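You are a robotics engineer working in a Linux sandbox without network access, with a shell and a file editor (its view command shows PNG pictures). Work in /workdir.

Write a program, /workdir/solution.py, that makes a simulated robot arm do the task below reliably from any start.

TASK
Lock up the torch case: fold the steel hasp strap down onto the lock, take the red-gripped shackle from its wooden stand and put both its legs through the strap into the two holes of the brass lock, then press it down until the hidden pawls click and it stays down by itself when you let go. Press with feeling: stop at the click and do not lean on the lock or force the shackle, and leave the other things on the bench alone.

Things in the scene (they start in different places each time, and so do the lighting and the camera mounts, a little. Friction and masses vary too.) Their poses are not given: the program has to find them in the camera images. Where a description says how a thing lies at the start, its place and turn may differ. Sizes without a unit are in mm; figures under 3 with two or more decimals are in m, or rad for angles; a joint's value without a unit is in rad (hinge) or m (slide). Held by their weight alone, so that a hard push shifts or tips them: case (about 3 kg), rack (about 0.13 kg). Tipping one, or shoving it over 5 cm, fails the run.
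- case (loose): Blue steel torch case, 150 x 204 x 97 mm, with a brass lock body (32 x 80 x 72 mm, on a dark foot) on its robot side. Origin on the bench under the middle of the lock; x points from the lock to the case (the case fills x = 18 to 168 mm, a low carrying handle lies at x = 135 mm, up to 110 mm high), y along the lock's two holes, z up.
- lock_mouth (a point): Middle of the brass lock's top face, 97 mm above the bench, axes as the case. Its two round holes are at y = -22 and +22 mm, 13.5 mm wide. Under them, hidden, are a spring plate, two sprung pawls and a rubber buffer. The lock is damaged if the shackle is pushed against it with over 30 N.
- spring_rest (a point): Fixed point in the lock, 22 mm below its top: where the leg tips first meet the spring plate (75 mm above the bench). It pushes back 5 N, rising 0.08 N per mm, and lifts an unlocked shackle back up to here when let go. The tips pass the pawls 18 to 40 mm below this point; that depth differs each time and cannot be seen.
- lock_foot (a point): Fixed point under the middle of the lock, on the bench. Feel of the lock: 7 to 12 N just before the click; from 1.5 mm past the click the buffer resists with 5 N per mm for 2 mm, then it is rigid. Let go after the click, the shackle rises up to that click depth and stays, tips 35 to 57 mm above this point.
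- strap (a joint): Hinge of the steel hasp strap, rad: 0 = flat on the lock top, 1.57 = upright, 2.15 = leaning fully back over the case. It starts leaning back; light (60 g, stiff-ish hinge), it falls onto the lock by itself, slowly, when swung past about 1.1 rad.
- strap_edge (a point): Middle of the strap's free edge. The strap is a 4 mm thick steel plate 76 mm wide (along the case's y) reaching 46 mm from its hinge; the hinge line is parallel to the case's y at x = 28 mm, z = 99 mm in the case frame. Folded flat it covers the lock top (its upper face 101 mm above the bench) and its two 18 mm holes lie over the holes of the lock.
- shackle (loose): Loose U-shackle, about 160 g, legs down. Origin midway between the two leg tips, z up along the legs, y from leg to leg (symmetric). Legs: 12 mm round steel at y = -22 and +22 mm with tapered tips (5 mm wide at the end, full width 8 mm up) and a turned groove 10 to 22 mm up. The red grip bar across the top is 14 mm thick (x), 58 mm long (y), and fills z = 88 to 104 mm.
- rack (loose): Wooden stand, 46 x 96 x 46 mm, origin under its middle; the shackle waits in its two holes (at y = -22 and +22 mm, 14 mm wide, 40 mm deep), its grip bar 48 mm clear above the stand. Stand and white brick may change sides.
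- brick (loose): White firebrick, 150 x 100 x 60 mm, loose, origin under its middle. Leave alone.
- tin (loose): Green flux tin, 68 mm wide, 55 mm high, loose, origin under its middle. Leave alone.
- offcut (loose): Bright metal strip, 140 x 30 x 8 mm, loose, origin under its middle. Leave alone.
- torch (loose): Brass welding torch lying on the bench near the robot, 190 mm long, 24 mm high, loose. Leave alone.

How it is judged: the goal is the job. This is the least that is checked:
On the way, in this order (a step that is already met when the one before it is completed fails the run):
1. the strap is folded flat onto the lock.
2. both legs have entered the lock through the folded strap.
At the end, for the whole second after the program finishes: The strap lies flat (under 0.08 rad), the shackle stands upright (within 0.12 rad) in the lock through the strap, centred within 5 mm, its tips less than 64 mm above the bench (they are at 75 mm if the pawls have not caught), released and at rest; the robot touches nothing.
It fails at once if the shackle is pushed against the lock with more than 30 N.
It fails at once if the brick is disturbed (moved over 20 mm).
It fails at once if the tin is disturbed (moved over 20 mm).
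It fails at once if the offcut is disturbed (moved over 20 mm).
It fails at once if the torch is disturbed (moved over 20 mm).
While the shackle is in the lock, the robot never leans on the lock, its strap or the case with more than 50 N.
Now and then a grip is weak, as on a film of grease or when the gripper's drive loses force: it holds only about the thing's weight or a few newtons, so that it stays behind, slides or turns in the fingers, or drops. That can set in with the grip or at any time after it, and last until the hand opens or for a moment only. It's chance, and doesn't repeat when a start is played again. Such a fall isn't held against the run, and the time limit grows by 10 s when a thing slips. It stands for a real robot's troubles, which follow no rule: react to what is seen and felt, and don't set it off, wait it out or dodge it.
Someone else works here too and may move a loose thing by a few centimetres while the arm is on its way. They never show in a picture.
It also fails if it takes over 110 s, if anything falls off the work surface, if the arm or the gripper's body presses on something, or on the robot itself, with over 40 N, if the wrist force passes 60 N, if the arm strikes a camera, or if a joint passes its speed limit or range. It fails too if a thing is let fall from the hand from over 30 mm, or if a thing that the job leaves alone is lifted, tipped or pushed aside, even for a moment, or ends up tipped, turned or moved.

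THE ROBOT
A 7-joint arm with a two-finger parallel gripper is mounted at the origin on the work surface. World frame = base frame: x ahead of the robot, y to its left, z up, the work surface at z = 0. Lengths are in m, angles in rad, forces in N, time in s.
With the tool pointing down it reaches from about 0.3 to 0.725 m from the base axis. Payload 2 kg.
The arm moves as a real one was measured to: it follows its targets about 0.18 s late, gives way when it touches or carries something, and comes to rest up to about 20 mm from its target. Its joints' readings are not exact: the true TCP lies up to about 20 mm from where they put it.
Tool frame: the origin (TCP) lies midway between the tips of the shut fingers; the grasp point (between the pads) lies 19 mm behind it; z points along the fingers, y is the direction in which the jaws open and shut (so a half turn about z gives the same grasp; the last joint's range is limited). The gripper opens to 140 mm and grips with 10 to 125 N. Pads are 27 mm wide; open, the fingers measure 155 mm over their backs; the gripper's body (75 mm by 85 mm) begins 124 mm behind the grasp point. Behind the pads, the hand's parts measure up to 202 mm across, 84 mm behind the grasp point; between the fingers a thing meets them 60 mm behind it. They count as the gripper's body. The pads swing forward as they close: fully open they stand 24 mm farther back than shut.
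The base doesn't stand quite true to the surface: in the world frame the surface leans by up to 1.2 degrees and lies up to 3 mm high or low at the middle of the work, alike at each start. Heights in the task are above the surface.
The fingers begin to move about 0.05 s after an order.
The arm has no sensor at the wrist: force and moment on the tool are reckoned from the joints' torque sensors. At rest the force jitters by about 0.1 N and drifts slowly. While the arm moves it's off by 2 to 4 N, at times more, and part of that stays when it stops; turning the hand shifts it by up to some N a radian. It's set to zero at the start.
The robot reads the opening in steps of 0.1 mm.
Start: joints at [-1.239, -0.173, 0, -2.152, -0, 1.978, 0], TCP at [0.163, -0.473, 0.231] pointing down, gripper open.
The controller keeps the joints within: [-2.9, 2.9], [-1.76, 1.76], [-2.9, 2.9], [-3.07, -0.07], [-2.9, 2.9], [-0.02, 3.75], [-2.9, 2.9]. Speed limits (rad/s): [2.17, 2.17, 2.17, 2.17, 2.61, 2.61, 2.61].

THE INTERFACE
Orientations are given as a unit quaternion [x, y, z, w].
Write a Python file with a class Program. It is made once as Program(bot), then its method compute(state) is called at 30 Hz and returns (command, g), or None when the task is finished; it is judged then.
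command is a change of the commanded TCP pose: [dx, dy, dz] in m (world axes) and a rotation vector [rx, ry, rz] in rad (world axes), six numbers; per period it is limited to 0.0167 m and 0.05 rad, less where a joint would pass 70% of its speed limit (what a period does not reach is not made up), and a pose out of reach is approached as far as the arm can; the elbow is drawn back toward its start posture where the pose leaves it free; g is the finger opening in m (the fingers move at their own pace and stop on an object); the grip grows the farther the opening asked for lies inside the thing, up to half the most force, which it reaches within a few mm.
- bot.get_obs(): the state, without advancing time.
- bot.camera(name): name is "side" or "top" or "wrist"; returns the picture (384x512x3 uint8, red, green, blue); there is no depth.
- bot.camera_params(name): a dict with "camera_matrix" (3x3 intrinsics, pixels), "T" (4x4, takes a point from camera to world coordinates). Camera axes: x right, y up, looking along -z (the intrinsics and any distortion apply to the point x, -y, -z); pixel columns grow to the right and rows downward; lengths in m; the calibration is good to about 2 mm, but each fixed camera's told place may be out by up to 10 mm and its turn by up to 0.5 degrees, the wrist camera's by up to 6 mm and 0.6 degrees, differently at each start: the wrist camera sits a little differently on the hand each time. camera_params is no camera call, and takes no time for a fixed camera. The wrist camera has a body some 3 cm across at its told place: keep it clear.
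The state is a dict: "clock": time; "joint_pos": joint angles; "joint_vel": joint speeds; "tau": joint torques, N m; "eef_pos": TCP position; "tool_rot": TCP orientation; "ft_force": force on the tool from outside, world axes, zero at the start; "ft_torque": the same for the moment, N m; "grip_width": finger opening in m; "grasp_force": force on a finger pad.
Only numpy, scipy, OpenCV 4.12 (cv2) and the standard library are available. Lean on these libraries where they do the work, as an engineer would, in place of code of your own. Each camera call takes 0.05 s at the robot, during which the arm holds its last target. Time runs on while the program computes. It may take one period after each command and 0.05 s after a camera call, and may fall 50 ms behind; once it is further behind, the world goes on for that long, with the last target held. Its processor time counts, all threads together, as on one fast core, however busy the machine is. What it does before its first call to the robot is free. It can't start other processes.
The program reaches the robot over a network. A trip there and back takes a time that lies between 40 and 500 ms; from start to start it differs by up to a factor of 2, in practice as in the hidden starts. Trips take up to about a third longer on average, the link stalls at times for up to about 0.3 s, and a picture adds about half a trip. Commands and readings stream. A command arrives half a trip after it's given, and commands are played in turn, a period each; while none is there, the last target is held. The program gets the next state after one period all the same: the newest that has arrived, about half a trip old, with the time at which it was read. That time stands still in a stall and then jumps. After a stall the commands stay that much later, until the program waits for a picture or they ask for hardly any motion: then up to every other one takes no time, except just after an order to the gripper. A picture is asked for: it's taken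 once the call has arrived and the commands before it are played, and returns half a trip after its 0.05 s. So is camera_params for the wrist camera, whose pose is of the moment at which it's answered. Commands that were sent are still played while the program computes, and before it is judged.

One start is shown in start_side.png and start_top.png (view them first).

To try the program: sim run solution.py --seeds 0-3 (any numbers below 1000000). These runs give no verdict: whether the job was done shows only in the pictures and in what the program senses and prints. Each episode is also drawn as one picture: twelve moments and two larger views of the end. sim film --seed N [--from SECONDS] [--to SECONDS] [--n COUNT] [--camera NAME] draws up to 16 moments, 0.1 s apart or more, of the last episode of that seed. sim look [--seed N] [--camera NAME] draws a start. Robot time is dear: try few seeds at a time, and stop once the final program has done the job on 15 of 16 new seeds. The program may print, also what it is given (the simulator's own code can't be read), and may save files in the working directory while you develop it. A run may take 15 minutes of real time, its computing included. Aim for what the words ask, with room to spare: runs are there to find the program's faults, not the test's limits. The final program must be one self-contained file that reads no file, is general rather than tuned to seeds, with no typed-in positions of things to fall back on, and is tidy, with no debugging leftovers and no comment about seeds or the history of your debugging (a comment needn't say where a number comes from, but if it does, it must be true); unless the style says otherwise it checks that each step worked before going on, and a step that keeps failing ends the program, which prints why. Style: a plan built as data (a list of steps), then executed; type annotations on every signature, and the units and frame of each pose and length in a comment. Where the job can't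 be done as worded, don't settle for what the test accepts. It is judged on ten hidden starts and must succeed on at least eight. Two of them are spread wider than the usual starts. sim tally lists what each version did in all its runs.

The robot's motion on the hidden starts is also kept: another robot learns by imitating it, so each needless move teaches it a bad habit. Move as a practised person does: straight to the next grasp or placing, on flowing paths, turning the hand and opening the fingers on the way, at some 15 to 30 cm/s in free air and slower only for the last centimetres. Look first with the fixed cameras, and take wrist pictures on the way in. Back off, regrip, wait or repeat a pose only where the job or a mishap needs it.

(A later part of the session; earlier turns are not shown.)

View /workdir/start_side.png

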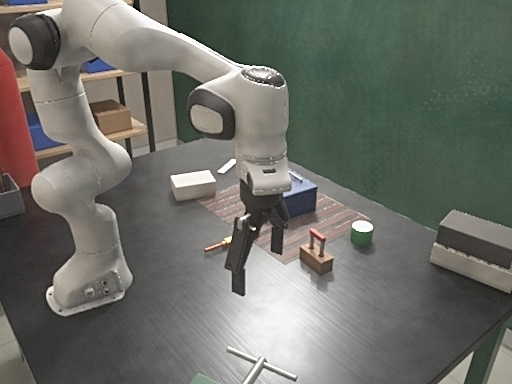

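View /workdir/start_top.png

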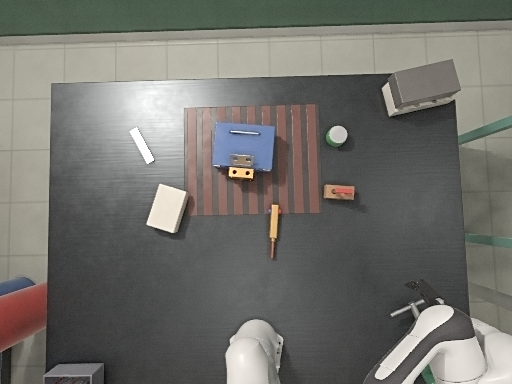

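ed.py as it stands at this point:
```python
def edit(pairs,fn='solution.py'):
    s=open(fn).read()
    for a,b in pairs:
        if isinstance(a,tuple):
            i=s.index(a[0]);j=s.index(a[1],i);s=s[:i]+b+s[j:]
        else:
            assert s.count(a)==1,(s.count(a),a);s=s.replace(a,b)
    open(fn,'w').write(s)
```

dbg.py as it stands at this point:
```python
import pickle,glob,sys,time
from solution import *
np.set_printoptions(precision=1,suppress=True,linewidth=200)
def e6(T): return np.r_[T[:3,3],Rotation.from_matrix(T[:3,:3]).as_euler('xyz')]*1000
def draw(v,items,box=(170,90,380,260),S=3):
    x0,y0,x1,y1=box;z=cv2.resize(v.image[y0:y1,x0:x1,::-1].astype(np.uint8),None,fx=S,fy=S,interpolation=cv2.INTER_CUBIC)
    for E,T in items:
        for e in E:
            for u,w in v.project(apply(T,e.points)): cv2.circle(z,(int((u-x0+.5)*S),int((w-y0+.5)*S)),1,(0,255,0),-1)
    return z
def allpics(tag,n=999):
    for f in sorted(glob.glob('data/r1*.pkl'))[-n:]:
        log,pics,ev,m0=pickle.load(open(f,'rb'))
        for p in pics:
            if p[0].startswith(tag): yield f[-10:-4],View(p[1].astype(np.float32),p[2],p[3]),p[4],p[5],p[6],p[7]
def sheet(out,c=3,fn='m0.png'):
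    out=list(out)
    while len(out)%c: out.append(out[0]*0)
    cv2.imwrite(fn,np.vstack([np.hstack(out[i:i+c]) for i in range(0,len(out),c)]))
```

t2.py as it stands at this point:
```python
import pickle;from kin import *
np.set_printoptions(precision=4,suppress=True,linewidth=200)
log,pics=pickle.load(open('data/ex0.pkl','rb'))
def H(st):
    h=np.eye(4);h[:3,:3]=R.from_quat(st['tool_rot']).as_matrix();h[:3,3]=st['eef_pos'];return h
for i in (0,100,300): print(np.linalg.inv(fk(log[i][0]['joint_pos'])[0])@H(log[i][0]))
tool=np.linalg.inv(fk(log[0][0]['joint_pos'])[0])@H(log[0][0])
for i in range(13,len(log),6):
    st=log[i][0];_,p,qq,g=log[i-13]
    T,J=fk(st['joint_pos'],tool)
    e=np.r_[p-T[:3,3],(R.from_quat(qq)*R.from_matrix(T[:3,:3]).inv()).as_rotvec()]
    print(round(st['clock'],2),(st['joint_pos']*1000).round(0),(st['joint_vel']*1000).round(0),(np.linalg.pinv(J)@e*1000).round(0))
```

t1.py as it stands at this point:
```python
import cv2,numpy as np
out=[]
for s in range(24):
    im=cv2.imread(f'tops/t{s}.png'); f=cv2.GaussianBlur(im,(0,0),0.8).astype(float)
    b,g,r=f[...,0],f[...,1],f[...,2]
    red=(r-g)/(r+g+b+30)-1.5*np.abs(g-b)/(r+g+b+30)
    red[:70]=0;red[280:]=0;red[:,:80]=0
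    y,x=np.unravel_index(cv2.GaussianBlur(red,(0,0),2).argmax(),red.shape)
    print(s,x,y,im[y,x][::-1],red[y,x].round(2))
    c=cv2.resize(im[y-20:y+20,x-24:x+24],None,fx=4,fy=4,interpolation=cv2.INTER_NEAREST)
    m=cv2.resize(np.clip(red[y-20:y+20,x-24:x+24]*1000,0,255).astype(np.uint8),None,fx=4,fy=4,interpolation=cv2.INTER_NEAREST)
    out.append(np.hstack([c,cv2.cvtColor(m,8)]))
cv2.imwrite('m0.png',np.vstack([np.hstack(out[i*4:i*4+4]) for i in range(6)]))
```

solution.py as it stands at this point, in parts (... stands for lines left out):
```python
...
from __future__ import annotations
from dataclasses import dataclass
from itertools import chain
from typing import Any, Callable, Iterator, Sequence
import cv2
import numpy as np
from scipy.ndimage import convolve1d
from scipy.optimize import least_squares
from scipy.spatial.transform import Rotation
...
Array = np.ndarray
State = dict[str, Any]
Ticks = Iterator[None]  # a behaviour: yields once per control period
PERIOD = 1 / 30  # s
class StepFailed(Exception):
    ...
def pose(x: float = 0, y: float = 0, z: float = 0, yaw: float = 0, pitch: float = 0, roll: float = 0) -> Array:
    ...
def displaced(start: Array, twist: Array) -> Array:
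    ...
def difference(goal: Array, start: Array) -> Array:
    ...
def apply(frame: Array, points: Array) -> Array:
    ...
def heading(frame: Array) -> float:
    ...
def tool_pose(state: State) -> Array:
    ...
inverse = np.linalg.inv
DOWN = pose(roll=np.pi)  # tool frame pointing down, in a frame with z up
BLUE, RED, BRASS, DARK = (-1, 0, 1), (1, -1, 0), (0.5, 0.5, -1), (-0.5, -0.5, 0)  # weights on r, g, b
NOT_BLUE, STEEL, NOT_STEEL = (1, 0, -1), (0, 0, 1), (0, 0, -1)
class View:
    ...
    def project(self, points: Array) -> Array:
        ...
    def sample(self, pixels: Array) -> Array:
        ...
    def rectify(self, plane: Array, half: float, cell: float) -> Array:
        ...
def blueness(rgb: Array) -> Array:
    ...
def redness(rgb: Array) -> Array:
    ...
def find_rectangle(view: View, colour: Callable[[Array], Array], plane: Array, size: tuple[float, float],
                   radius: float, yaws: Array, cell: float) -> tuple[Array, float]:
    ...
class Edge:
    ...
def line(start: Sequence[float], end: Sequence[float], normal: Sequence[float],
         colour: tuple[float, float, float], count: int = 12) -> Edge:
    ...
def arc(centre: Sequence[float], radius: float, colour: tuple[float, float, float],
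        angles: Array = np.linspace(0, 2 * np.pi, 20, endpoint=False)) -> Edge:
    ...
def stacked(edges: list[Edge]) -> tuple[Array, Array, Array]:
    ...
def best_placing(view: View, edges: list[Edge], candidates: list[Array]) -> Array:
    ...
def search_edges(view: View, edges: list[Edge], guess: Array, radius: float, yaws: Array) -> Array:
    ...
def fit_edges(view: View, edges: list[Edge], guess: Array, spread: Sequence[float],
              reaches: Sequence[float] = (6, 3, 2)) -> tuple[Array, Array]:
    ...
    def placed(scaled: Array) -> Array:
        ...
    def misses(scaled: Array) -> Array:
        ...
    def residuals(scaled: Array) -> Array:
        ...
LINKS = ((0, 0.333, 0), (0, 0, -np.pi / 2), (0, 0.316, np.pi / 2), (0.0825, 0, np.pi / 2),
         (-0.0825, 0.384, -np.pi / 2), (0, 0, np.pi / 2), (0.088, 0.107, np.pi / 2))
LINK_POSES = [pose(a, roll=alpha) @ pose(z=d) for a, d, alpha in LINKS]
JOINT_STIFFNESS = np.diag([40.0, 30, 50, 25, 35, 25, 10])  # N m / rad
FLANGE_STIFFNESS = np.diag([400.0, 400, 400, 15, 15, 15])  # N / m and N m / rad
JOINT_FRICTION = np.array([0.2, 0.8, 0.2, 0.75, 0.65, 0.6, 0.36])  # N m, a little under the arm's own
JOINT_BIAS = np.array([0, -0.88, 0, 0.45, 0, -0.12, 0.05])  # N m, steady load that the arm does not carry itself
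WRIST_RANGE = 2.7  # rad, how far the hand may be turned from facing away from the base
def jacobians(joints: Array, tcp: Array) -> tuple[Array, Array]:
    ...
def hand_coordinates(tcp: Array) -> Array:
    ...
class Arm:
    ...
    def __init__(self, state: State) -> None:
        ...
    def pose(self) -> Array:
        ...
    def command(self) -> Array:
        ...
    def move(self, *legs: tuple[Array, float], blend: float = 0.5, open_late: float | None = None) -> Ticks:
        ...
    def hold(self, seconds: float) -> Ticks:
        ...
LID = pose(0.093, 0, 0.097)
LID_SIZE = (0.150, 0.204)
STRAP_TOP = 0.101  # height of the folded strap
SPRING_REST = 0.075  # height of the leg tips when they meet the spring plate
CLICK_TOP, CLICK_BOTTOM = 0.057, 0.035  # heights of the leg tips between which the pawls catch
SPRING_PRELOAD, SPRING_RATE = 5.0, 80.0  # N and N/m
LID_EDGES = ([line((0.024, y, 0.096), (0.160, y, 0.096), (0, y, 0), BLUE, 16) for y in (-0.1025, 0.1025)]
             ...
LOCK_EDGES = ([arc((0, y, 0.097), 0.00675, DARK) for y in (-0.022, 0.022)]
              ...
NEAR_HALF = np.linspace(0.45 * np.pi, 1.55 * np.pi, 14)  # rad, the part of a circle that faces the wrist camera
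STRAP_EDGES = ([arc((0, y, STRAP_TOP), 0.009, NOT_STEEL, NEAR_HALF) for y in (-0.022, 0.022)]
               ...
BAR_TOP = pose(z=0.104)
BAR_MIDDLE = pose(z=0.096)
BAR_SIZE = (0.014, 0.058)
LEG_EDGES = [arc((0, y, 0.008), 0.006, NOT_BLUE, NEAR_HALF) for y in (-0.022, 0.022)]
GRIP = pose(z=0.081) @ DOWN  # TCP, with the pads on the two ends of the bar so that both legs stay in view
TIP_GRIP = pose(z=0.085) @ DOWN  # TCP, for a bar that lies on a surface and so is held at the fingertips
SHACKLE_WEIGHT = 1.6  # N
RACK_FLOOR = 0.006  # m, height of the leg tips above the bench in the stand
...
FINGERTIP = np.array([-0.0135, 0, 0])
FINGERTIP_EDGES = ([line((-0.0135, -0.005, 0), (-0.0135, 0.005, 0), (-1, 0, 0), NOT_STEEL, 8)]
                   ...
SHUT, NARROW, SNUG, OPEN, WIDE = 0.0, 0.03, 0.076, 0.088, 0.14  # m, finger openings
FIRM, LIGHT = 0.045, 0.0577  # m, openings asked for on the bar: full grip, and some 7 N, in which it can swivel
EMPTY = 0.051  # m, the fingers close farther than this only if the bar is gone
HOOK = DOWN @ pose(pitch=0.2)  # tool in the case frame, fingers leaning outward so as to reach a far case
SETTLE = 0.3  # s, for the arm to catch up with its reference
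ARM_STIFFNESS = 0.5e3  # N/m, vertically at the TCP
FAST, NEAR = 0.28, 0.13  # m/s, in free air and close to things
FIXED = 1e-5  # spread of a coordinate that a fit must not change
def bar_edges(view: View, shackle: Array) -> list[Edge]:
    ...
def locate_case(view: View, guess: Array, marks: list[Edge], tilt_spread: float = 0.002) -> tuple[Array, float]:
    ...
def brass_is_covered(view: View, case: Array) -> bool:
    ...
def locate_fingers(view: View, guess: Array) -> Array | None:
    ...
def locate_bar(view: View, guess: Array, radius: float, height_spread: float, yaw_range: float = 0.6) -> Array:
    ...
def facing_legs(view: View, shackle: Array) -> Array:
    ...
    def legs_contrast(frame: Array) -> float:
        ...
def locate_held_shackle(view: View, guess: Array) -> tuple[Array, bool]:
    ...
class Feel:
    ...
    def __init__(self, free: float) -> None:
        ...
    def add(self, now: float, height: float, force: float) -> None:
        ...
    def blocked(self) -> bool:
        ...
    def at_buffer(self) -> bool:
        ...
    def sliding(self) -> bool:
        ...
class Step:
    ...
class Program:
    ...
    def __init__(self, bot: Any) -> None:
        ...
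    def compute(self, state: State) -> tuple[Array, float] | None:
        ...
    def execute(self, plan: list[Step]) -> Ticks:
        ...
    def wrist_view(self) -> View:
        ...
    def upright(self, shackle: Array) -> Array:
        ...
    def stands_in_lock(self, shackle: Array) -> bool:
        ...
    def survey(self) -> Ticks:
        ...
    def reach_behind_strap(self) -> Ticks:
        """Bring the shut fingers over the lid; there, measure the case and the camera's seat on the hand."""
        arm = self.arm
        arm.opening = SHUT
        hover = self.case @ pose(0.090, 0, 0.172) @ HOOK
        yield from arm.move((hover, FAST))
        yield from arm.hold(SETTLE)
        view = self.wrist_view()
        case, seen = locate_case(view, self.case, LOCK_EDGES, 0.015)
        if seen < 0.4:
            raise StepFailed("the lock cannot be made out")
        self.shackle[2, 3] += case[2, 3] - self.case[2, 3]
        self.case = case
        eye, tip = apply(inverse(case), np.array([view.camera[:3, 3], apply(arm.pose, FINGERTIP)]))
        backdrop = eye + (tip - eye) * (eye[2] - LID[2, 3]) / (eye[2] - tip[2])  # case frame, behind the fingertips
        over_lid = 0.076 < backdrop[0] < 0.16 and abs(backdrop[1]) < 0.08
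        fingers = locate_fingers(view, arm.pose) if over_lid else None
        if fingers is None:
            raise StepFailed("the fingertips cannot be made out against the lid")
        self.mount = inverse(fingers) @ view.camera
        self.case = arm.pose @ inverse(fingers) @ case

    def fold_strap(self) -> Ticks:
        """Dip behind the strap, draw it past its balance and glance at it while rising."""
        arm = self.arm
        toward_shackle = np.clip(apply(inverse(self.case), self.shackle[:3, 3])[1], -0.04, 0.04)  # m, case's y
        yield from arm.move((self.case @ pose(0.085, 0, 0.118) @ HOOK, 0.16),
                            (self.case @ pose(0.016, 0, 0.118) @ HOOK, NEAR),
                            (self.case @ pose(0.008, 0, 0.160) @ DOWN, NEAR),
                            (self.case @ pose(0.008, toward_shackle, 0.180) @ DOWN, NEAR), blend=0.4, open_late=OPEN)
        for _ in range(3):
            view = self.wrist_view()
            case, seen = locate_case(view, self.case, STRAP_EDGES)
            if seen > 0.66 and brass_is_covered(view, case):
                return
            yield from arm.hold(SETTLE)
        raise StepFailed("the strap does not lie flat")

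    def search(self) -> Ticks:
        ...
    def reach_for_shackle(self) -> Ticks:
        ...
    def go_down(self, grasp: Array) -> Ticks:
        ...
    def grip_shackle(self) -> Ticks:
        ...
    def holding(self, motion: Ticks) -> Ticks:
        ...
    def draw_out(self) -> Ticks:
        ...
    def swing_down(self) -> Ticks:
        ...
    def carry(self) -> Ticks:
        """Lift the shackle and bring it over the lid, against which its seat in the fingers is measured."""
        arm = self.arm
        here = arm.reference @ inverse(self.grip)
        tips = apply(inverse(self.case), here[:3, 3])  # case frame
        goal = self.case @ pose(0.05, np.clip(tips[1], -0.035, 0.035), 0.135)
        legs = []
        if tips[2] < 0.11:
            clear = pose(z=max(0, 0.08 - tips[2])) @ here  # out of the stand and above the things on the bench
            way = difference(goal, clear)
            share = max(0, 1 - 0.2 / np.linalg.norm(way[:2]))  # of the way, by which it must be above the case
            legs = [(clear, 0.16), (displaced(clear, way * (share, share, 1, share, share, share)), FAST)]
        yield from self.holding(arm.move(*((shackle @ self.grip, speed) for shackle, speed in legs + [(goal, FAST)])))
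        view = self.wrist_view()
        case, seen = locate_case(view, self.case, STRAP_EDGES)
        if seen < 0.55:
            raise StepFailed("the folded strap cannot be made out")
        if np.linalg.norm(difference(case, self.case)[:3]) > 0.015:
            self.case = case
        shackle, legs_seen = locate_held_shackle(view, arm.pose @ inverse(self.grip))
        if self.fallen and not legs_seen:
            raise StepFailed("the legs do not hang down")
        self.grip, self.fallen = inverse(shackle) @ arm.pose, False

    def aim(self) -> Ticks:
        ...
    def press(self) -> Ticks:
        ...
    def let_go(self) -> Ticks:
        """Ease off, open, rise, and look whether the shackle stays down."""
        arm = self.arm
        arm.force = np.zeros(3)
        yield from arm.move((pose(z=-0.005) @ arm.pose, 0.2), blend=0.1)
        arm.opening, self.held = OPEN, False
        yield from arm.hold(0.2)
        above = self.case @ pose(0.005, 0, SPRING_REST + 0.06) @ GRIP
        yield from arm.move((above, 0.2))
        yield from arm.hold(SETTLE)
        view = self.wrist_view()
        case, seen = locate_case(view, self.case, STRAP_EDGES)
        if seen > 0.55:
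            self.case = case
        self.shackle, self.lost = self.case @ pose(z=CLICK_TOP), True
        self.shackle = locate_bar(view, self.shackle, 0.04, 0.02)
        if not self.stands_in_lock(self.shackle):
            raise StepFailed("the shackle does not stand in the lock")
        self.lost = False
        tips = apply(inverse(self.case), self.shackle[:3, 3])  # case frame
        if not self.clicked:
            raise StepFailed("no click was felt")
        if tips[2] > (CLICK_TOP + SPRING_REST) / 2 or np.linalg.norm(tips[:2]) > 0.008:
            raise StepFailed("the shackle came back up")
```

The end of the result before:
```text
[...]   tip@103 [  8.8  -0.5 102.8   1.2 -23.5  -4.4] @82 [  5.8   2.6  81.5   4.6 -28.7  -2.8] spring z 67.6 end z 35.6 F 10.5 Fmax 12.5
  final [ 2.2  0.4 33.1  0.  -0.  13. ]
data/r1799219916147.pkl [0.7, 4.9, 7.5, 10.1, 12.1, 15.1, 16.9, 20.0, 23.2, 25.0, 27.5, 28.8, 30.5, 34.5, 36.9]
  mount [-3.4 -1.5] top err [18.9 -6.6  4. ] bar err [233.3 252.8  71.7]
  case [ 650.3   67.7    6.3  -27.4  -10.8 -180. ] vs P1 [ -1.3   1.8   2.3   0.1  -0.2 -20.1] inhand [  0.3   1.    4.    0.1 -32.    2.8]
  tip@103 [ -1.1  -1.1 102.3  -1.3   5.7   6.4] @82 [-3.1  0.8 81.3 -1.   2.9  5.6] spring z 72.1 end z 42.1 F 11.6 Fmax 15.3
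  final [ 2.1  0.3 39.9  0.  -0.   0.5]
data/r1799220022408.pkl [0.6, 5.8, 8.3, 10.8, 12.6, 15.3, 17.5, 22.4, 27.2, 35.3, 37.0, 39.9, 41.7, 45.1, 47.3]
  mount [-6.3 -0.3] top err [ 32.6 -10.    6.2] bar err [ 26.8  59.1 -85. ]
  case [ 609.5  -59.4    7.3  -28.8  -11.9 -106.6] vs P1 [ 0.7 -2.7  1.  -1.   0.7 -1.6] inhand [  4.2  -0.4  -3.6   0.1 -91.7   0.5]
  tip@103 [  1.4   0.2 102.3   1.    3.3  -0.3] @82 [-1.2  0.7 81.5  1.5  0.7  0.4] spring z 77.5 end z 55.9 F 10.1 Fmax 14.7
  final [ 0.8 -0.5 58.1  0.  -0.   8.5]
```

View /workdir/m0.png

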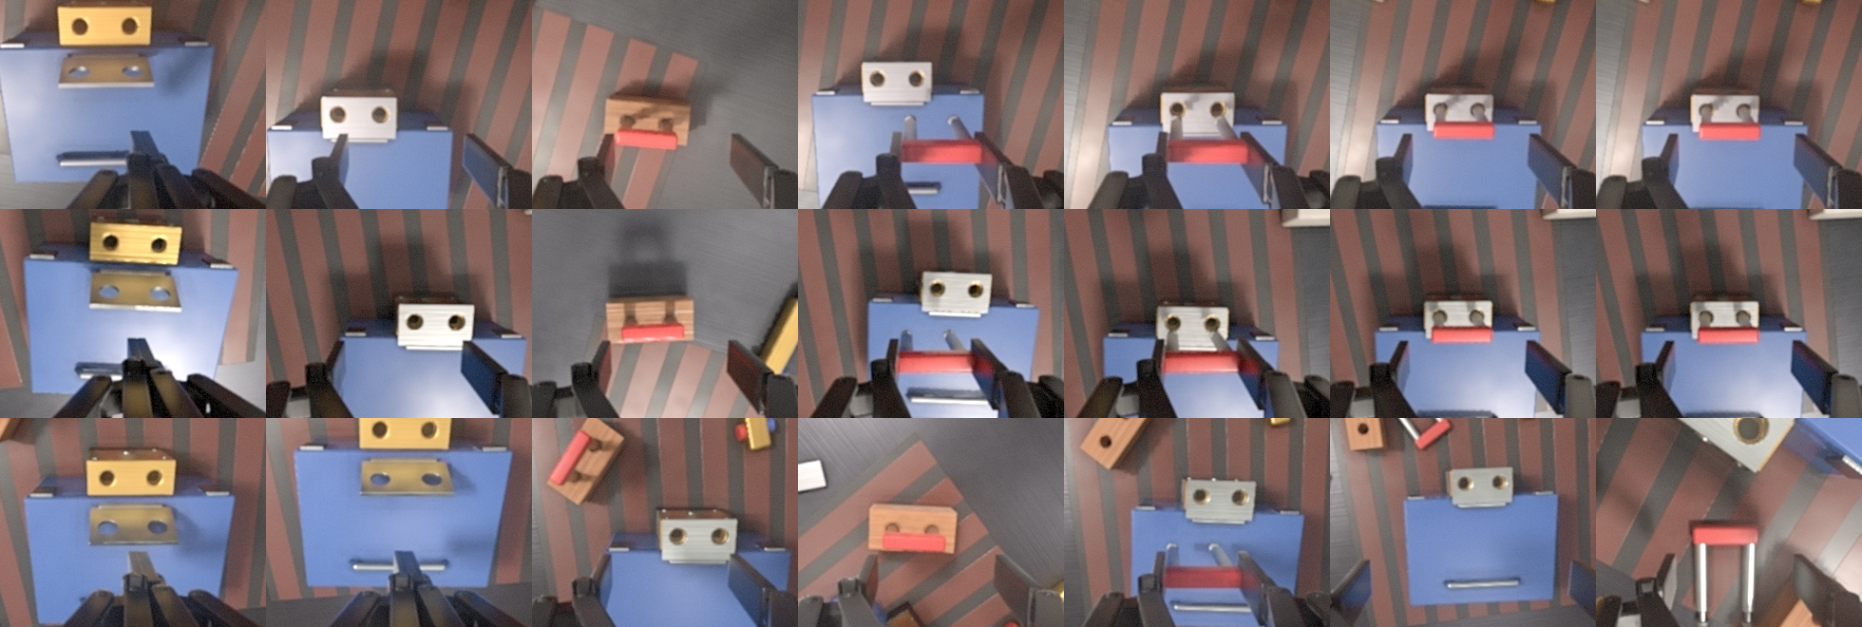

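```bash
cd /workdir; python3 - <<'E'
from ed import edit
edit([
(('''        view = self.wrist_view()
        case, seen = locate_case(view, self.case, STRAP_EDGES)
        if seen < 0.55:
            raise StepFailed("the folded''','        shackle, legs_seen'),'        view = self.wrist_view()\n'),
('''        if not self.clicked:
            raise StepFailed("no click was felt")
''','''        plainly_down = CLICK_BOTTOM - 0.008 < tips[2] < CLICK_TOP and np.linalg.norm(tips[:2]) < 0.005
        if not (self.clicked or plainly_down):
            raise StepFailed("no click was felt")
'''),
])
E
for s in $(seq 24 83); do p=$(sim look --seed $s --camera top | awk '{print $2}'); mv $p tops/t$s.png; done
cat > t16.py <<'E'
from dbg import *
d=pickle.load(open('data/ex0.pkl','rb'))[1][0][3];out=[];R=[]
for s in range(84):
    v=View(cv2.imread(f'tops/t{s}.png')[...,::-1].astype(np.float32).copy(),d['camera_matrix'],d['T']);ws=pose(x=.55);yaws=np.arange(-1.5,1.6,.1)
    t=time.time()
    lid,blue=find_rectangle(v,blueness,ws@pose(z=.097),LID_SIZE,.35,yaws,.007);bar,red=find_rectangle(v,redness,ws@pose(z=.11),BAR_SIZE,.5,yaws[::2],.005);t=time.time()-t
    u=v.project(bar[:3,3]).astype(int);out.append(cv2.resize(v.image[u[1]-16:u[1]+16,u[0]-20:u[0]+20,::-1].astype(np.uint8),None,fx=3,fy=3))
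    v.image[u[1]-14:u[1]+14,u[0]-14:u[0]+14]=100;r2=find_rectangle(v,redness,ws@pose(z=.11),BAR_SIZE,.5,yaws[::2],.005)[1]
    c=lid@inverse(LID);R.append([blue,red,r2,red/r2,*c[:2,3],heading(c),*bar[:2,3],heading(bar),np.linalg.norm((bar-c)[:2,3]),t])
np.set_printoptions(precision=3);print(np.min(R,0));print(np.max(R,0));sheet(out,12)
E
python3 t16.py; cat solution.py
```

View /workdir/m0.png

```text
[ 0.318  0.044  0.03   1.09   0.424 -0.197 -0.3    0.33  -0.405 -0.9    0.096  0.038]
[0.788 0.138 0.064 3.927 0.681 0.182 0.3   0.62  0.4   0.9   0.5   0.091]
"""Lock the torch case: fold the strap, fetch the shackle, put it into the lock and press until it latches.

Units are m, rad, N and s. A pose is a 4x4 matrix that takes points from a thing's frame to its parent's.
"World" is the robot's base frame as its joints read it; the case, shackle and tool frames are the task's.
"""
from __future__ import annotations

from dataclasses import dataclass
from itertools import chain
from typing import Any, Callable, Iterator, Sequence

import cv2
import numpy as np
from scipy.ndimage import convolve1d
from scipy.optimize import least_squares
from scipy.spatial.transform import Rotation

cv2.setNumThreads(1)

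Array = np.ndarray
State = dict[str, Any]
Ticks = Iterator[None]  # a behaviour: yields once per control period

PERIOD = 1 / 30  # s


class StepFailed(Exception):
    """A step did not do its job; the message says why."""


# ---------------------------------------------------------------- poses

def pose(x: float = 0, y: float = 0, z: float = 0, yaw: float = 0, pitch: float = 0, roll: float = 0) -> Array:
    """Pose from a position (m) and intrinsic z-y-x angles (rad), in the parent frame."""
    result = np.eye(4)
    result[:3, :3] = Rotation.from_euler("ZYX", [yaw, pitch, roll]).as_matrix()
    result[:3, 3] = x, y, z
    return result


def displaced(start: Array, twist: Array) -> Array:
    """`start` shifted by twist[:3] (m) and turned on the spot by twist[3:] (rad), in the parent's axes."""
    result = start.copy()
    result[:3, 3] += twist[:3]
    result[:3, :3] = cv2.Rodrigues(np.asarray(twist[3:], float))[0] @ start[:3, :3]
    return result


def difference(goal: Array, start: Array) -> Array:
    """The twist (m, rad, parent's axes) that displaces `start` to `goal`."""
    return np.r_[goal[:3, 3] - start[:3, 3], Rotation.from_matrix(goal[:3, :3] @ start[:3, :3].T).as_rotvec()]


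def apply(frame: Array, points: Array) -> Array:
    """Points (m) given in `frame`, expressed in its parent."""
    return points @ frame[:3, :3].T + frame[:3, 3]


def heading(frame: Array) -> float:
    """Direction (rad) of the frame's x axis about the parent's z."""
    return float(np.arctan2(frame[1, 0], frame[0, 0]))


def tool_pose(state: State) -> Array:
    """The TCP's pose in the world as the joints read it."""
    result = pose(*state["eef_pos"])
    result[:3, :3] = Rotation.from_quat(state["tool_rot"]).as_matrix()
    return result


inverse = np.linalg.inv
DOWN = pose(roll=np.pi)  # tool frame pointing down, in a frame with z up


# ---------------------------------------------------------------- vision

BLUE, RED, BRASS, DARK = (-1, 0, 1), (1, -1, 0), (0.5, 0.5, -1), (-0.5, -0.5, 0)  # weights on r, g, b
NOT_BLUE, STEEL, NOT_STEEL = (1, 0, -1), (0, 0, 1), (0, 0, -1)


@dataclass
class View:
    """A picture and the camera that took it."""
    image: Array  # float r, g, b
    matrix: Array  # intrinsics, pixels
    camera: Array  # camera pose in the world

    def project(self, points: Array) -> Array:
        """Pixels (column, row) of world points (m)."""
        rays = (points - self.camera[:3, 3]) @ self.camera[:3, :3] * (1, -1, -1) @ self.matrix.T
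        return rays[..., :2] / rays[..., 2:]

    def sample(self, pixels: Array) -> Array:
        """Colours at a two-dimensional array of pixels (column, row)."""
        return cv2.remap(self.image, pixels.astype(np.float32), None, cv2.INTER_LINEAR, borderMode=cv2.BORDER_REPLICATE)

    def rectify(self, plane: Array, half: float, cell: float) -> Array:
        """Map of the x-y plane of the world pose `plane`: +-half (m), cell (m) per pixel, x down, y right."""
        ticks = np.arange(-round(half / cell), round(half / cell) + 1) * cell
        x, y = np.meshgrid(ticks, ticks, indexing="ij")
        return self.sample(self.project(apply(plane, np.dstack([x, y, 0 * x]))))


def blueness(rgb: Array) -> Array:
    """0 to 1: how much a colour is the case's blue."""
    return np.clip((rgb[..., 2] - rgb[..., 0]) / (rgb.sum(-1) + 30) / 0.12 - 0.3, 0, 1)


def redness(rgb: Array) -> Array:
    """About 0.1 to 0.2 on the grip bar, under half of that on the mat, the wood and the brass."""
    r, g, b = np.moveaxis(rgb, -1, 0)
    return np.maximum(r - g - 1.5 * abs(g - b), 0) / (r + g + b + 30)


def find_rectangle(view: View, colour: Callable[[Array], Array], plane: Array, size: tuple[float, float],
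                   radius: float, yaws: Array, cell: float) -> tuple[Array, float]:
    """World pose and contrast of the best rectangle of a colour in the x-y plane of the world pose `plane`.

    size (x, y), the search radius and the cell are in m, the yaws in rad, all in the frame `plane`."""
    rim = 3 * cell
    n = int(np.ceil((np.hypot(*size) / 2 + rim) / cell))
    evidence = colour(view.rectify(plane, radius + n * cell, cell)).astype(np.float32)
    x, y = np.mgrid[-n:n + 1, -n:n + 1] * cell
    best = (-np.inf, plane)
    for yaw in yaws:
        outside = np.maximum(abs(x * np.cos(yaw) + y * np.sin(yaw)) - size[0] / 2,
                             abs(y * np.cos(yaw) - x * np.sin(yaw)) - size[1] / 2)
        inner = np.clip(0.5 - outside / cell, 0, 1)
        border = np.clip(0.5 - (outside - rim) / cell, 0, 1) - inner
        template = (inner / inner.sum() - border / border.sum()).astype(np.float32)
        scores = cv2.matchTemplate(evidence, template, cv2.TM_CCORR)
        _, score, _, (column, row) = cv2.minMaxLoc(scores)
        if score > best[0]:
            middle = (len(scores) - 1) / 2
            best = (score, plane @ pose((row - middle) * cell, (column - middle) * cell, 0, yaw))
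    return best[1], best[0]


@dataclass
class Edge:
    """Points along an outline in a thing's frame (m), their outward normals, and the colour that is inside."""
    points: Array
    normals: Array
    colour: tuple[float, float, float]


def line(start: Sequence[float], end: Sequence[float], normal: Sequence[float],
         colour: tuple[float, float, float], count: int = 12) -> Edge:
    """Straight edge between two points (m, the thing's frame)."""
    return Edge(np.linspace(start, end, count), np.tile(normal / np.linalg.norm(normal), (count, 1)), colour)


def arc(centre: Sequence[float], radius: float, colour: tuple[float, float, float],
        angles: Array = np.linspace(0, 2 * np.pi, 20, endpoint=False)) -> Edge:
    """Circular edge about z (m, rad, the thing's frame)."""
    normals = np.c_[np.cos(angles), np.sin(angles), 0 * angles]
    return Edge(centre + radius * normals, normals, colour)


def stacked(edges: list[Edge]) -> tuple[Array, Array, Array]:
    """The edges' points (m), normals and colours, one row per point."""
    return (np.vstack([edge.points for edge in edges]), np.vstack([edge.normals for edge in edges]),
            np.vstack([np.tile(edge.colour, (len(edge.points), 1)) for edge in edges]))


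def best_placing(view: View, edges: list[Edge], candidates: list[Array]) -> Array:
    """The one of the candidate world poses at which the edges have the most contrast."""
    points, normals, colours = stacked(edges)
    inside, outside = (view.sample(view.project(np.array([apply(at, points + side * normals) for at in candidates])))
                       for side in (-0.002, 0.002))
    return candidates[np.clip(((inside - outside) * colours).sum(-1), -60, 60).mean(1).argmax()]


def search_edges(view: View, edges: list[Edge], guess: Array, radius: float, yaws: Array) -> Array:
    """World pose, shifted (m) and turned (rad) in the x-y plane of `guess`, at which level edges have the most contrast."""
    cell = 0.002  # m
    points, normals, colours = stacked(edges)
    middle = (points.min(0) + points.max(0)) / 2
    pairs = [np.rint((points - middle + side * normals)[:, :2] / cell).astype(int) for side in (-0.0025, 0.0025)]
    margin, span = np.abs(pairs).max(), 2 * round(radius / cell) + 1
    best = (-np.inf, guess)
    for yaw in yaws:
        plane = guess @ pose(*middle, yaw)
        rgb = view.rectify(plane, radius + margin * cell, cell)
        maps = {colour: rgb @ np.float32(colour) for colour in {edge.colour for edge in edges}}
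        scores = np.zeros((span, span), np.float32)
        for colour, (a, b), (c, d) in zip(map(tuple, colours), pairs[0] + margin, pairs[1] + margin):
            scores += (maps[colour][a:a + span, b:b + span] - maps[colour][c:c + span, d:d + span]).clip(-40, 40)
        _, score, _, (column, row) = cv2.minMaxLoc(scores)
        if score > best[0]:
            best = (score, plane @ pose((row - span // 2) * cell, (column - span // 2) * cell) @ pose(*-middle))
    return best[1]


def fit_edges(view: View, edges: list[Edge], guess: Array, spread: Sequence[float],
              reaches: Sequence[float] = (6, 3, 2)) -> tuple[Array, Array]:
    """World pose that lays the edges on the picture, and each edge's share of points that were found there.

    spread: how far the pose may be from `guess` (m, rad, in its own axes); reaches: search distances (pixels)."""
    points, outward, colours = stacked(edges)
    beyond = points + 0.001 * outward

    def placed(scaled: Array) -> Array:
        return guess @ displaced(np.eye(4), scaled * spread)

    def misses(scaled: Array) -> Array:
        return ((view.project(apply(placed(scaled), points)) - found) * normals).sum(1)

    def residuals(scaled: Array) -> Array:
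        miss = misses(scaled)[strong]
        return np.r_[miss / (0.25 + miss ** 2) ** 0.25, scaled]

    scaled = np.zeros(6)
    for reach in reaches:
        pixels = view.project(apply(placed(scaled), points))
        normals = view.project(apply(placed(scaled), beyond)) - pixels
        normals /= np.linalg.norm(normals, axis=1, keepdims=True)
        steps = np.arange(-reach - 1, reach + 1.1, 0.25)
        profiles = np.einsum("nsc,nc->ns", view.sample(pixels[:, None] + steps[:, None] * normals[:, None]), colours)
        falls = profiles[:, :-8] - profiles[:, 8:]
        found = pixels + steps[4:-4][falls.argmax(1), None] * normals
        strong = falls.max(1) > 8
        scaled = least_squares(residuals, scaled, method="lm", max_nfev=80, xtol=1e-4, ftol=1e-4).x
    agrees = strong & (abs(misses(scaled)) < 1.5)
    ends = np.cumsum([len(edge.points) for edge in edges])[:-1]
    return placed(scaled), np.array([part.mean() for part in np.split(agrees, ends)])


# ---------------------------------------------------------------- arm

# Links as modified Denavit-Hartenberg rows (a in m, d in m, alpha in rad); the last frame is the flange.
LINKS = ((0, 0.333, 0), (0, 0, -np.pi / 2), (0, 0.316, np.pi / 2), (0.0825, 0, np.pi / 2),
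         (-0.0825, 0.384, -np.pi / 2), (0, 0, np.pi / 2), (0.088, 0.107, np.pi / 2))
LINK_POSES = [pose(a, roll=alpha) @ pose(z=d) for a, d, alpha in LINKS]
JOINT_STIFFNESS = np.diag([40.0, 30, 50, 25, 35, 25, 10])  # N m / rad
FLANGE_STIFFNESS = np.diag([400.0, 400, 400, 15, 15, 15])  # N / m and N m / rad
JOINT_FRICTION = np.array([0.2, 0.8, 0.2, 0.75, 0.65, 0.6, 0.36])  # N m, a little under the arm's own
JOINT_BIAS = np.array([0, -0.88, 0, 0.45, 0, -0.12, 0.05])  # N m, steady load that the arm does not carry itself
WRIST_RANGE = 2.7  # rad, how far the hand may be turned from facing away from the base


def jacobians(joints: Array, tcp: Array) -> tuple[Array, Array]:
    """World Jacobians of the flange and of the point `tcp` (m, world)."""
    frame, frames = np.eye(4), []
    for link, angle in zip(LINK_POSES, joints):
        frame = frame @ displaced(link, np.r_[0, 0, 0, link[:3, 2] * angle])
        frames.append(frame)
    axes, origins = np.array(frames)[:, :3, 2], np.array(frames)[:, :3, 3]
    return tuple(np.c_[np.cross(axes, point - origins), axes].T for point in (origins[-1], tcp))


def hand_coordinates(tcp: Array) -> Array:
    """Position (m) and z-y-x angles (rad) from pointing down of a world TCP pose; the yaw is one the wrist can turn to."""
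    yaw, pitch, roll = Rotation.from_matrix((tcp @ DOWN)[:3, :3]).as_euler("ZYX")
    bearing = np.arctan2(tcp[1, 3], tcp[0, 3])
    turn = (yaw - bearing + np.pi) % (2 * np.pi) - np.pi
    return np.r_[tcp[:3, 3], bearing + np.clip(turn, -WRIST_RANGE, WRIST_RANGE), pitch, roll]


class Arm:
    """Makes the soft arm follow a reference pose, by leading it by what friction and loads would cost."""

    def __init__(self, state: State) -> None:
        self.state = state
        self.reference = tool_pose(state)  # where the TCP should be, world
        self.commanded = self.reference.copy()  # sum of the commands sent, world
        self.lead = np.zeros(6)  # commanded minus reference (m, rad, world)
        self.force = np.zeros(3)  # to be exerted at the TCP (N, world)
        self.opening = state["grip_width"]  # m

    @property
    def pose(self) -> Array:
        """Last read TCP pose, world."""
        return tool_pose(self.state)

    def command(self) -> Array:
        """The next change of the commanded pose (m, rad, world)."""
        flange, tcp = jacobians(self.state["joint_pos"], self.state["eef_pos"])
        behind = np.linalg.pinv(tcp) @ difference(self.reference, self.pose)
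        torque = JOINT_BIAS + JOINT_FRICTION * np.clip(behind / 0.003, -1, 1) + tcp[:3].T @ self.force
        stiffness = JOINT_STIFFNESS + flange.T @ FLANGE_STIFFNESS @ flange
        self.lead += 0.3 * (tcp @ np.linalg.solve(stiffness, torque) - self.lead)
        change = difference(displaced(self.reference, self.lead), self.commanded)
        change /= max(1, np.linalg.norm(change[:3]) / 0.015, np.linalg.norm(change[3:]) / 0.045)
        self.commanded = displaced(self.commanded, change)
        return change

    def move(self, *legs: tuple[Array, float], blend: float = 0.5, open_late: float | None = None) -> Ticks:
        """Flow through (world TCP pose, speed in m/s) legs, rounding the corners over `blend` seconds.

        open_late: finger opening (m) to take on during the last leg."""
        knots = np.array([hand_coordinates(tcp) for tcp in [self.reference] + [goal for goal, _ in legs]])
        durations = [max(np.linalg.norm(step[:3]) / speed, np.linalg.norm(step[3:]) / 0.9, PERIOD)
                     for step, (_, speed) in zip(np.diff(knots, axis=0), legs)]
        times = np.arange(-blend / 2, sum(durations) + blend / 2 + PERIOD, PERIOD)
        path = np.array([np.interp(times, np.r_[0, np.cumsum(durations)], column) for column in knots.T]).T
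        window = np.hanning(2 * int(blend / 2 / PERIOD) + 3)
        for time, point in zip(times, convolve1d(path, window / window.sum(), axis=0, mode="nearest")):
            if open_late is not None and time > sum(durations[:-1]):
                self.opening = open_late
            self.reference = pose(*point) @ DOWN
            yield

    def hold(self, seconds: float) -> Ticks:
        """Keep the reference where it is."""
        for _ in range(round(seconds / PERIOD)):
< truncated lines 309-557 >
...p.float32), told["camera_matrix"], told["T"])
        workspace = pose(x=0.55)  # world: middle of the area within reach, searched to 0.5 m around
        yaws = np.arange(-1.5, 1.6, 0.1)
        lid, blue = find_rectangle(view, blueness, workspace @ pose(z=LID[2, 3]), LID_SIZE, 0.35, yaws, 0.007)
        bar, red = find_rectangle(view, redness, workspace @ pose(z=RACK_FLOOR) @ BAR_TOP, BAR_SIZE, 0.5, yaws[::2], 0.005)
        if blue < 0.3 or red < 0.025:
            raise StepFailed("the top camera does not show both the blue case and the red bar")
        self.case, self.shackle, self.stand = lid @ inverse(LID), bar @ inverse(BAR_TOP), bar @ inverse(BAR_TOP)
        yield

    def reach_behind_strap(self) -> Ticks:
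        """Bring the shut fingers over the lid; there, measure the case and the camera's seat on the hand."""
        arm = self.arm
        arm.opening = SHUT
        hover = self.case @ pose(0.090, 0, 0.172) @ HOOK
        yield from arm.move((hover, FAST))
        yield from arm.hold(SETTLE)
        view = self.wrist_view()
        case, seen = locate_case(view, self.case, LOCK_EDGES, 0.015)
        if seen < 0.4:
            raise StepFailed("the lock cannot be made out")
        self.shackle[2, 3] += case[2, 3] - self.case[2, 3]
        self.case = case
        eye, tip = apply(inverse(case), np.array([view.camera[:3, 3], apply(arm.pose, FINGERTIP)]))
        backdrop = eye + (tip - eye) * (eye[2] - LID[2, 3]) / (eye[2] - tip[2])  # case frame, behind the fingertips
        over_lid = 0.076 < backdrop[0] < 0.16 and abs(backdrop[1]) < 0.08
        fingers = locate_fingers(view, arm.pose) if over_lid else None
        if fingers is None:
            raise StepFailed("the fingertips cannot be made out against the lid")
        self.mount = inverse(fingers) @ view.camera
        self.case = arm.pose @ inverse(fingers) @ case

    def fold_strap(self) -> Ticks:
        """Dip behind the strap, draw it past its balance and glance at it while rising."""
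        arm = self.arm
        toward_shackle = np.clip(apply(inverse(self.case), self.shackle[:3, 3])[1], -0.04, 0.04)  # m, case's y
        yield from arm.move((self.case @ pose(0.085, 0, 0.118) @ HOOK, 0.16),
                            (self.case @ pose(0.016, 0, 0.118) @ HOOK, NEAR),
                            (self.case @ pose(0.008, 0, 0.160) @ DOWN, NEAR),
                            (self.case @ pose(0.008, toward_shackle, 0.180) @ DOWN, NEAR), blend=0.4, open_late=OPEN)
        for _ in range(3):
            view = self.wrist_view()
            case, seen = locate_case(view, self.case, STRAP_EDGES)
            if seen > 0.66 and brass_is_covered(view, case):
                return
            yield from arm.hold(SETTLE)
        raise StepFailed("the strap does not lie flat")

    def search(self) -> Ticks:
        """Look down on where the shackle went missing, and tell whether it stands or has fallen."""
        arm = self.arm
        arm.opening = WIDE
        bench = self.case[2, 3]  # m, world
        x, y = self.shackle[:2, 3]
        lookout = pose(x, y, bench + 0.26, np.arctan2(y, x)) @ DOWN
        yield from arm.move((pose(z=max(0, bench + 0.21 - arm.reference[2, 3])) @ arm.reference, 0.2), (lookout, FAST))
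        yield from arm.hold(SETTLE)
        view = self.wrist_view()
        bar, _ = max((find_rectangle(view, redness, pose(x, y, bench + top), BAR_SIZE, 0.22, np.arange(-1.5, 1.6, 0.15), 0.003)
                      for top in (0.014, 0.06, 0.11, 0.17)), key=lambda found: found[1])
        self.shackle = locate_bar(view, bar @ inverse(BAR_TOP), 0.01, 0.03)
        middle = (self.shackle @ BAR_TOP)[:3, 3]  # world
        top = middle[2] - bench  # m, of the bar above the bench
        ahead, aside, _ = apply(inverse(self.case), middle)  # case frame
        on_case = top > 0.08 and -0.06 < ahead < 0.2 and abs(aside) < 0.13
        in_stand = top > 0.085 and np.linalg.norm(difference(self.shackle, self.stand)[:2]) < (0.02 if on_case else 0.1)
        self.in_lock = self.stands_in_lock(self.shackle)
        self.fallen = not (self.in_lock or in_stand)
        if self.fallen:
            if on_case or top < 0.035:  # flat on the lid or the bench: slide along the line of sight to that height
                sight = middle - view.camera[:3, 3]
                self.shackle[:3, 3] += sight / sight[2] * (on_case * LID[2, 3] + BAR_SIZE[0] - top)
            self.shackle = facing_legs(view, self.shackle)
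        self.lost = False

    def reach_for_shackle(self) -> Ticks:
        """Bring the open hand above the bar and measure where it is."""
        arm = self.arm
        arm.opening = OPEN
        expected = self.shackle if self.fallen else self.upright(self.shackle)
        hover = pose(z=0.06) @ expected @ pose(0.01) @ GRIP
        way = difference(hover, arm.reference)
        if np.abs(way[:3]).max() > 0.02 or abs(way[5]) > 0.2:
            overhead = pose(z=max(0, -way[2])) @ hover
            yield from arm.move(*([(overhead, FAST)] if self.fallen else []), (hover, FAST))
        yield from arm.hold(SETTLE)
        self.lost = True
        self.shackle = locate_bar(self.wrist_view(), expected, 0.08, 0.004)
        self.lost = False
        if np.linalg.norm(difference(self.shackle, expected)[:2]) > 0.06:
            raise StepFailed("the shackle is not where it was expected")

    def go_down(self, grasp: Array) -> Ticks:
        """Lower the open fingers to the world TCP pose `grasp`; round a fallen bar, on until they rest on the surface."""
        arm = self.arm
        if not self.fallen:
            yield from arm.move((pose(z=0.04) @ grasp, NEAR), (grasp, 0.1), blend=0.4)
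        else:
            arm.opening = SNUG
            if np.linalg.norm(difference(grasp, self.stand)[:2]) < 0.11:  # enter narrow and ease the stand aside
                arm.opening = NARROW
                yield from chain(arm.move((pose(z=0.055) @ grasp, NEAR), (pose(z=0.026) @ grasp, 0.04)), arm.hold(SETTLE))
                for opening in np.linspace(NARROW, OPEN, 30):
                    arm.opening = opening
                    yield
                arm.opening = SNUG
            else:
                yield from arm.move((pose(z=0.05) @ grasp, NEAR), blend=0.3)
            yield from arm.move((pose(z=-0.012) @ grasp, 0.04))
        yield from arm.hold(0.2)

    def grip_shackle(self) -> Ticks:
        """Go down around the bar and close on its ends."""
        arm = self.arm
        if self.in_lock:  # unlatched, it may lean: its legs run from the bar through the lock's mouth
            ahead, _, height = apply(inverse(self.case), (self.shackle @ BAR_MIDDLE)[:3, 3])  # case frame
            lean = np.arctan2(ahead, height - LID[2, 3])  # rad
            self.shackle = self.case @ pose(ahead, 0, height, pitch=lean) @ inverse(BAR_MIDDLE)
        elif not self.fallen:
            self.stand = self.shackle.copy()
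        self.grip = TIP_GRIP if self.fallen else GRIP
        grasp = self.shackle @ self.grip
        tare = arm.state["ft_force"][2]
        try:
            for _ in self.go_down(grasp):
                if arm.state["ft_force"][2] - tare > 8 and arm.pose[2, 3] > grasp[2, 3] + 0.012:
                    raise StepFailed("a finger came down on something")
                yield
            arm.opening = FIRM
            for _ in arm.hold(1.5):
                if arm.state["grasp_force"] > 20 or arm.state["grip_width"] < EMPTY:
                    break
                yield
            if not EMPTY < arm.state["grip_width"] < BAR_SIZE[1] + 0.005:
                raise StepFailed("the fingers did not close on the ends of the bar")
            if arm.state["grasp_force"] <= 20:
                raise StepFailed("the grip is weak")
        except StepFailed:
            arm.opening = SNUG
            yield from chain(arm.hold(0.2), arm.move((pose(z=0.06) @ grasp, NEAR)))
            raise
        self.held, arm.force = True, np.array([0, 0, SHACKLE_WEIGHT])

    def holding(self, motion: Ticks) -> Ticks:
        """Play `motion` for as long as the shackle is between the fingers."""
        arm = self.arm
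        for _ in motion:
            if arm.state["grip_width"] < EMPTY:
                slipped = arm.pose @ inverse(self.grip)  # world, where it would be
                self.lost = self.fallen or np.linalg.norm(difference(slipped, self.shackle)[:3]) > 0.045
                if self.lost:
                    self.shackle = slipped
                self.held, arm.force = False, np.zeros(3)
                raise StepFailed("the shackle has slipped out of the fingers")
            yield

    def draw_out(self) -> Ticks:
        """Draw a shackle that has not latched out of the lock, gently enough to find out if it has after all."""
        arm = self.arm
        start = arm.reference
        yield from self.holding(chain(arm.move((start @ pose(z=-0.025), 0.05)), arm.hold(1.0)))
        self.in_lock = self.clicked = bool(arm.pose[2, 3] - start[2, 3] < 0.008)
        if not self.in_lock:
            yield from self.holding(arm.move((start @ pose(z=-0.045), NEAR), blend=0.3))

    def swing_down(self) -> Ticks:
        """Turn a shackle that was picked up lying: in a light grip, roll its legs down the front of the lock."""
        arm = self.arm
        bar_path = ((-0.13, 0.17, 0.5), (-0.13, 0.10, 1), (-0.085, 0.135, 0.9), (-0.05, 0.152, 0.4),
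                    (-0.023, 0.158, 0), (-0.04, 0.165, 0))  # x and z (m, case frame), share of the tilt
        path = [self.case @ pose(x, 0, z, pitch=share * self.swing_tilt) @ inverse(BAR_MIDDLE) @ self.grip
                for x, z, share in bar_path]
        rise = path[0][2, 3] - arm.reference[2, 3]  # m
        yield from self.holding(arm.move((pose(z=max(0, rise)) @ arm.reference, 0.2),
                                         (pose(z=max(0, -rise)) @ path[0], FAST), (path[1], NEAR)))
        arm.opening = LIGHT
        yield from self.holding(chain(arm.move(*((tcp, 0.06) for tcp in path[2:5])), arm.hold(SETTLE)))
        arm.opening = FIRM
        yield from self.holding(arm.move((path[5], NEAR), blend=0.2))
        self.swing_tilt = 0.85  # should the legs still not hang down, they need a steeper start

    def carry(self) -> Ticks:
        """Lift the shackle and bring it over the lid, against which its seat in the fingers is measured."""
        arm = self.arm
        here = arm.reference @ inverse(self.grip)
        tips = apply(inverse(self.case), here[:3, 3])  # case frame
        goal = self.case @ pose(0.05, np.clip(tips[1], -0.035, 0.035), 0.135)
        legs = []
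        if tips[2] < 0.11:
            clear = pose(z=max(0, 0.08 - tips[2])) @ here  # out of the stand and above the things on the bench
            way = difference(goal, clear)
            share = max(0, 1 - 0.2 / np.linalg.norm(way[:2]))  # of the way, by which it must be above the case
            legs = [(clear, 0.16), (displaced(clear, way * (share, share, 1, share, share, share)), FAST)]
        yield from self.holding(arm.move(*((shackle @ self.grip, speed) for shackle, speed in legs + [(goal, FAST)])))
        view = self.wrist_view()
        shackle, legs_seen = locate_held_shackle(view, arm.pose @ inverse(self.grip))
        if self.fallen and not legs_seen:
            raise StepFailed("the legs do not hang down")
        self.grip, self.fallen = inverse(shackle) @ arm.pose, False

    def aim(self) -> Ticks:
        """Hold the legs just short of the holes and measure the lock from there."""
        arm = self.arm
        yield from self.holding(chain(arm.move((self.case @ pose(0.006, 0, 0.120) @ self.grip, NEAR), blend=0.4),
                                      arm.hold(SETTLE)))
        view = self.wrist_view()
        case, seen = locate_case(view, self.case, STRAP_EDGES)
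        if seen < 0.55:
            raise StepFailed("the strap's holes cannot be made out")
        shift, self.case = np.linalg.norm(difference(case, self.case)[:2]), case
        if shift > 0.015:
            raise StepFailed("the lock is not where it was expected")

    def press(self) -> Ticks:
        """Slide the legs in and press with a bounded force until they meet the buffer behind the click."""
        arm = self.arm
        mouth = self.case @ pose(z=STRAP_TOP) @ self.grip  # TCP, world, with the tips level with the strap
        feel = Feel(arm.state["ft_force"][2])
        yield from self.holding(arm.move((pose(z=0.008) @ mouth, 0.06), blend=0.3))
        for _ in self.holding(arm.hold(12.0)):
            feel.add(arm.state["clock"], arm.pose[2, 3] - mouth[2, 3] + STRAP_TOP, arm.state["ft_force"][2])
            if feel.blocked():
                yield from arm.move((pose(z=0.03) @ mouth, NEAR))
                raise StepFailed("the legs met the strap instead of going into the holes")
            if feel.at_buffer() or feel.sliding() or feel.stuck > 1.8 or feel.push > self.press_force + 5:
                break
            # The arm is a soft spring: how far the reference runs ahead of the hand bounds the force, and,
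            # should the grip give way, how far the hand can sink.
            room = SPRING_REST - CLICK_BOTTOM + 0.006 - feel.depth  # m, of travel that the lock can have left
            ahead = min(self.press_force / ARM_STIFFNESS, max(feel.push, 0) / ARM_STIFFNESS + room)  # m
            step = min(0.03 * PERIOD, arm.reference[2, 3] - arm.pose[2, 3] + ahead)  # m
            arm.reference = pose(z=-step) @ arm.reference
            yield
        self.in_lock, self.clicked = True, feel.at_buffer()
        if feel.stuck > 1.8:
            self.press_force = min(self.press_force + 3, 20)

    def let_go(self) -> Ticks:
        """Ease off, open, rise, and look whether the shackle stays down."""
        arm = self.arm
        arm.force = np.zeros(3)
        yield from arm.move((pose(z=-0.005) @ arm.pose, 0.2), blend=0.1)
        arm.opening, self.held = OPEN, False
        yield from arm.hold(0.2)
        above = self.case @ pose(0.005, 0, SPRING_REST + 0.06) @ GRIP
        yield from arm.move((above, 0.2))
        yield from arm.hold(SETTLE)
        view = self.wrist_view()
        case, seen = locate_case(view, self.case, STRAP_EDGES)
        if seen > 0.55:
            self.case = case
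        self.shackle, self.lost = self.case @ pose(z=CLICK_TOP), True
        self.shackle = locate_bar(view, self.shackle, 0.04, 0.02)
        if not self.stands_in_lock(self.shackle):
            raise StepFailed("the shackle does not stand in the lock")
        self.lost = False
        tips = apply(inverse(self.case), self.shackle[:3, 3])  # case frame
        plainly_down = CLICK_BOTTOM - 0.008 < tips[2] < CLICK_TOP and np.linalg.norm(tips[:2]) < 0.005
        if not (self.clicked or plainly_down):
            raise StepFailed("no click was felt")
        if tips[2] > (CLICK_TOP + SPRING_REST) / 2 or np.linalg.norm(tips[:2]) > 0.008:
            raise StepFailed("the shackle came back up")
```

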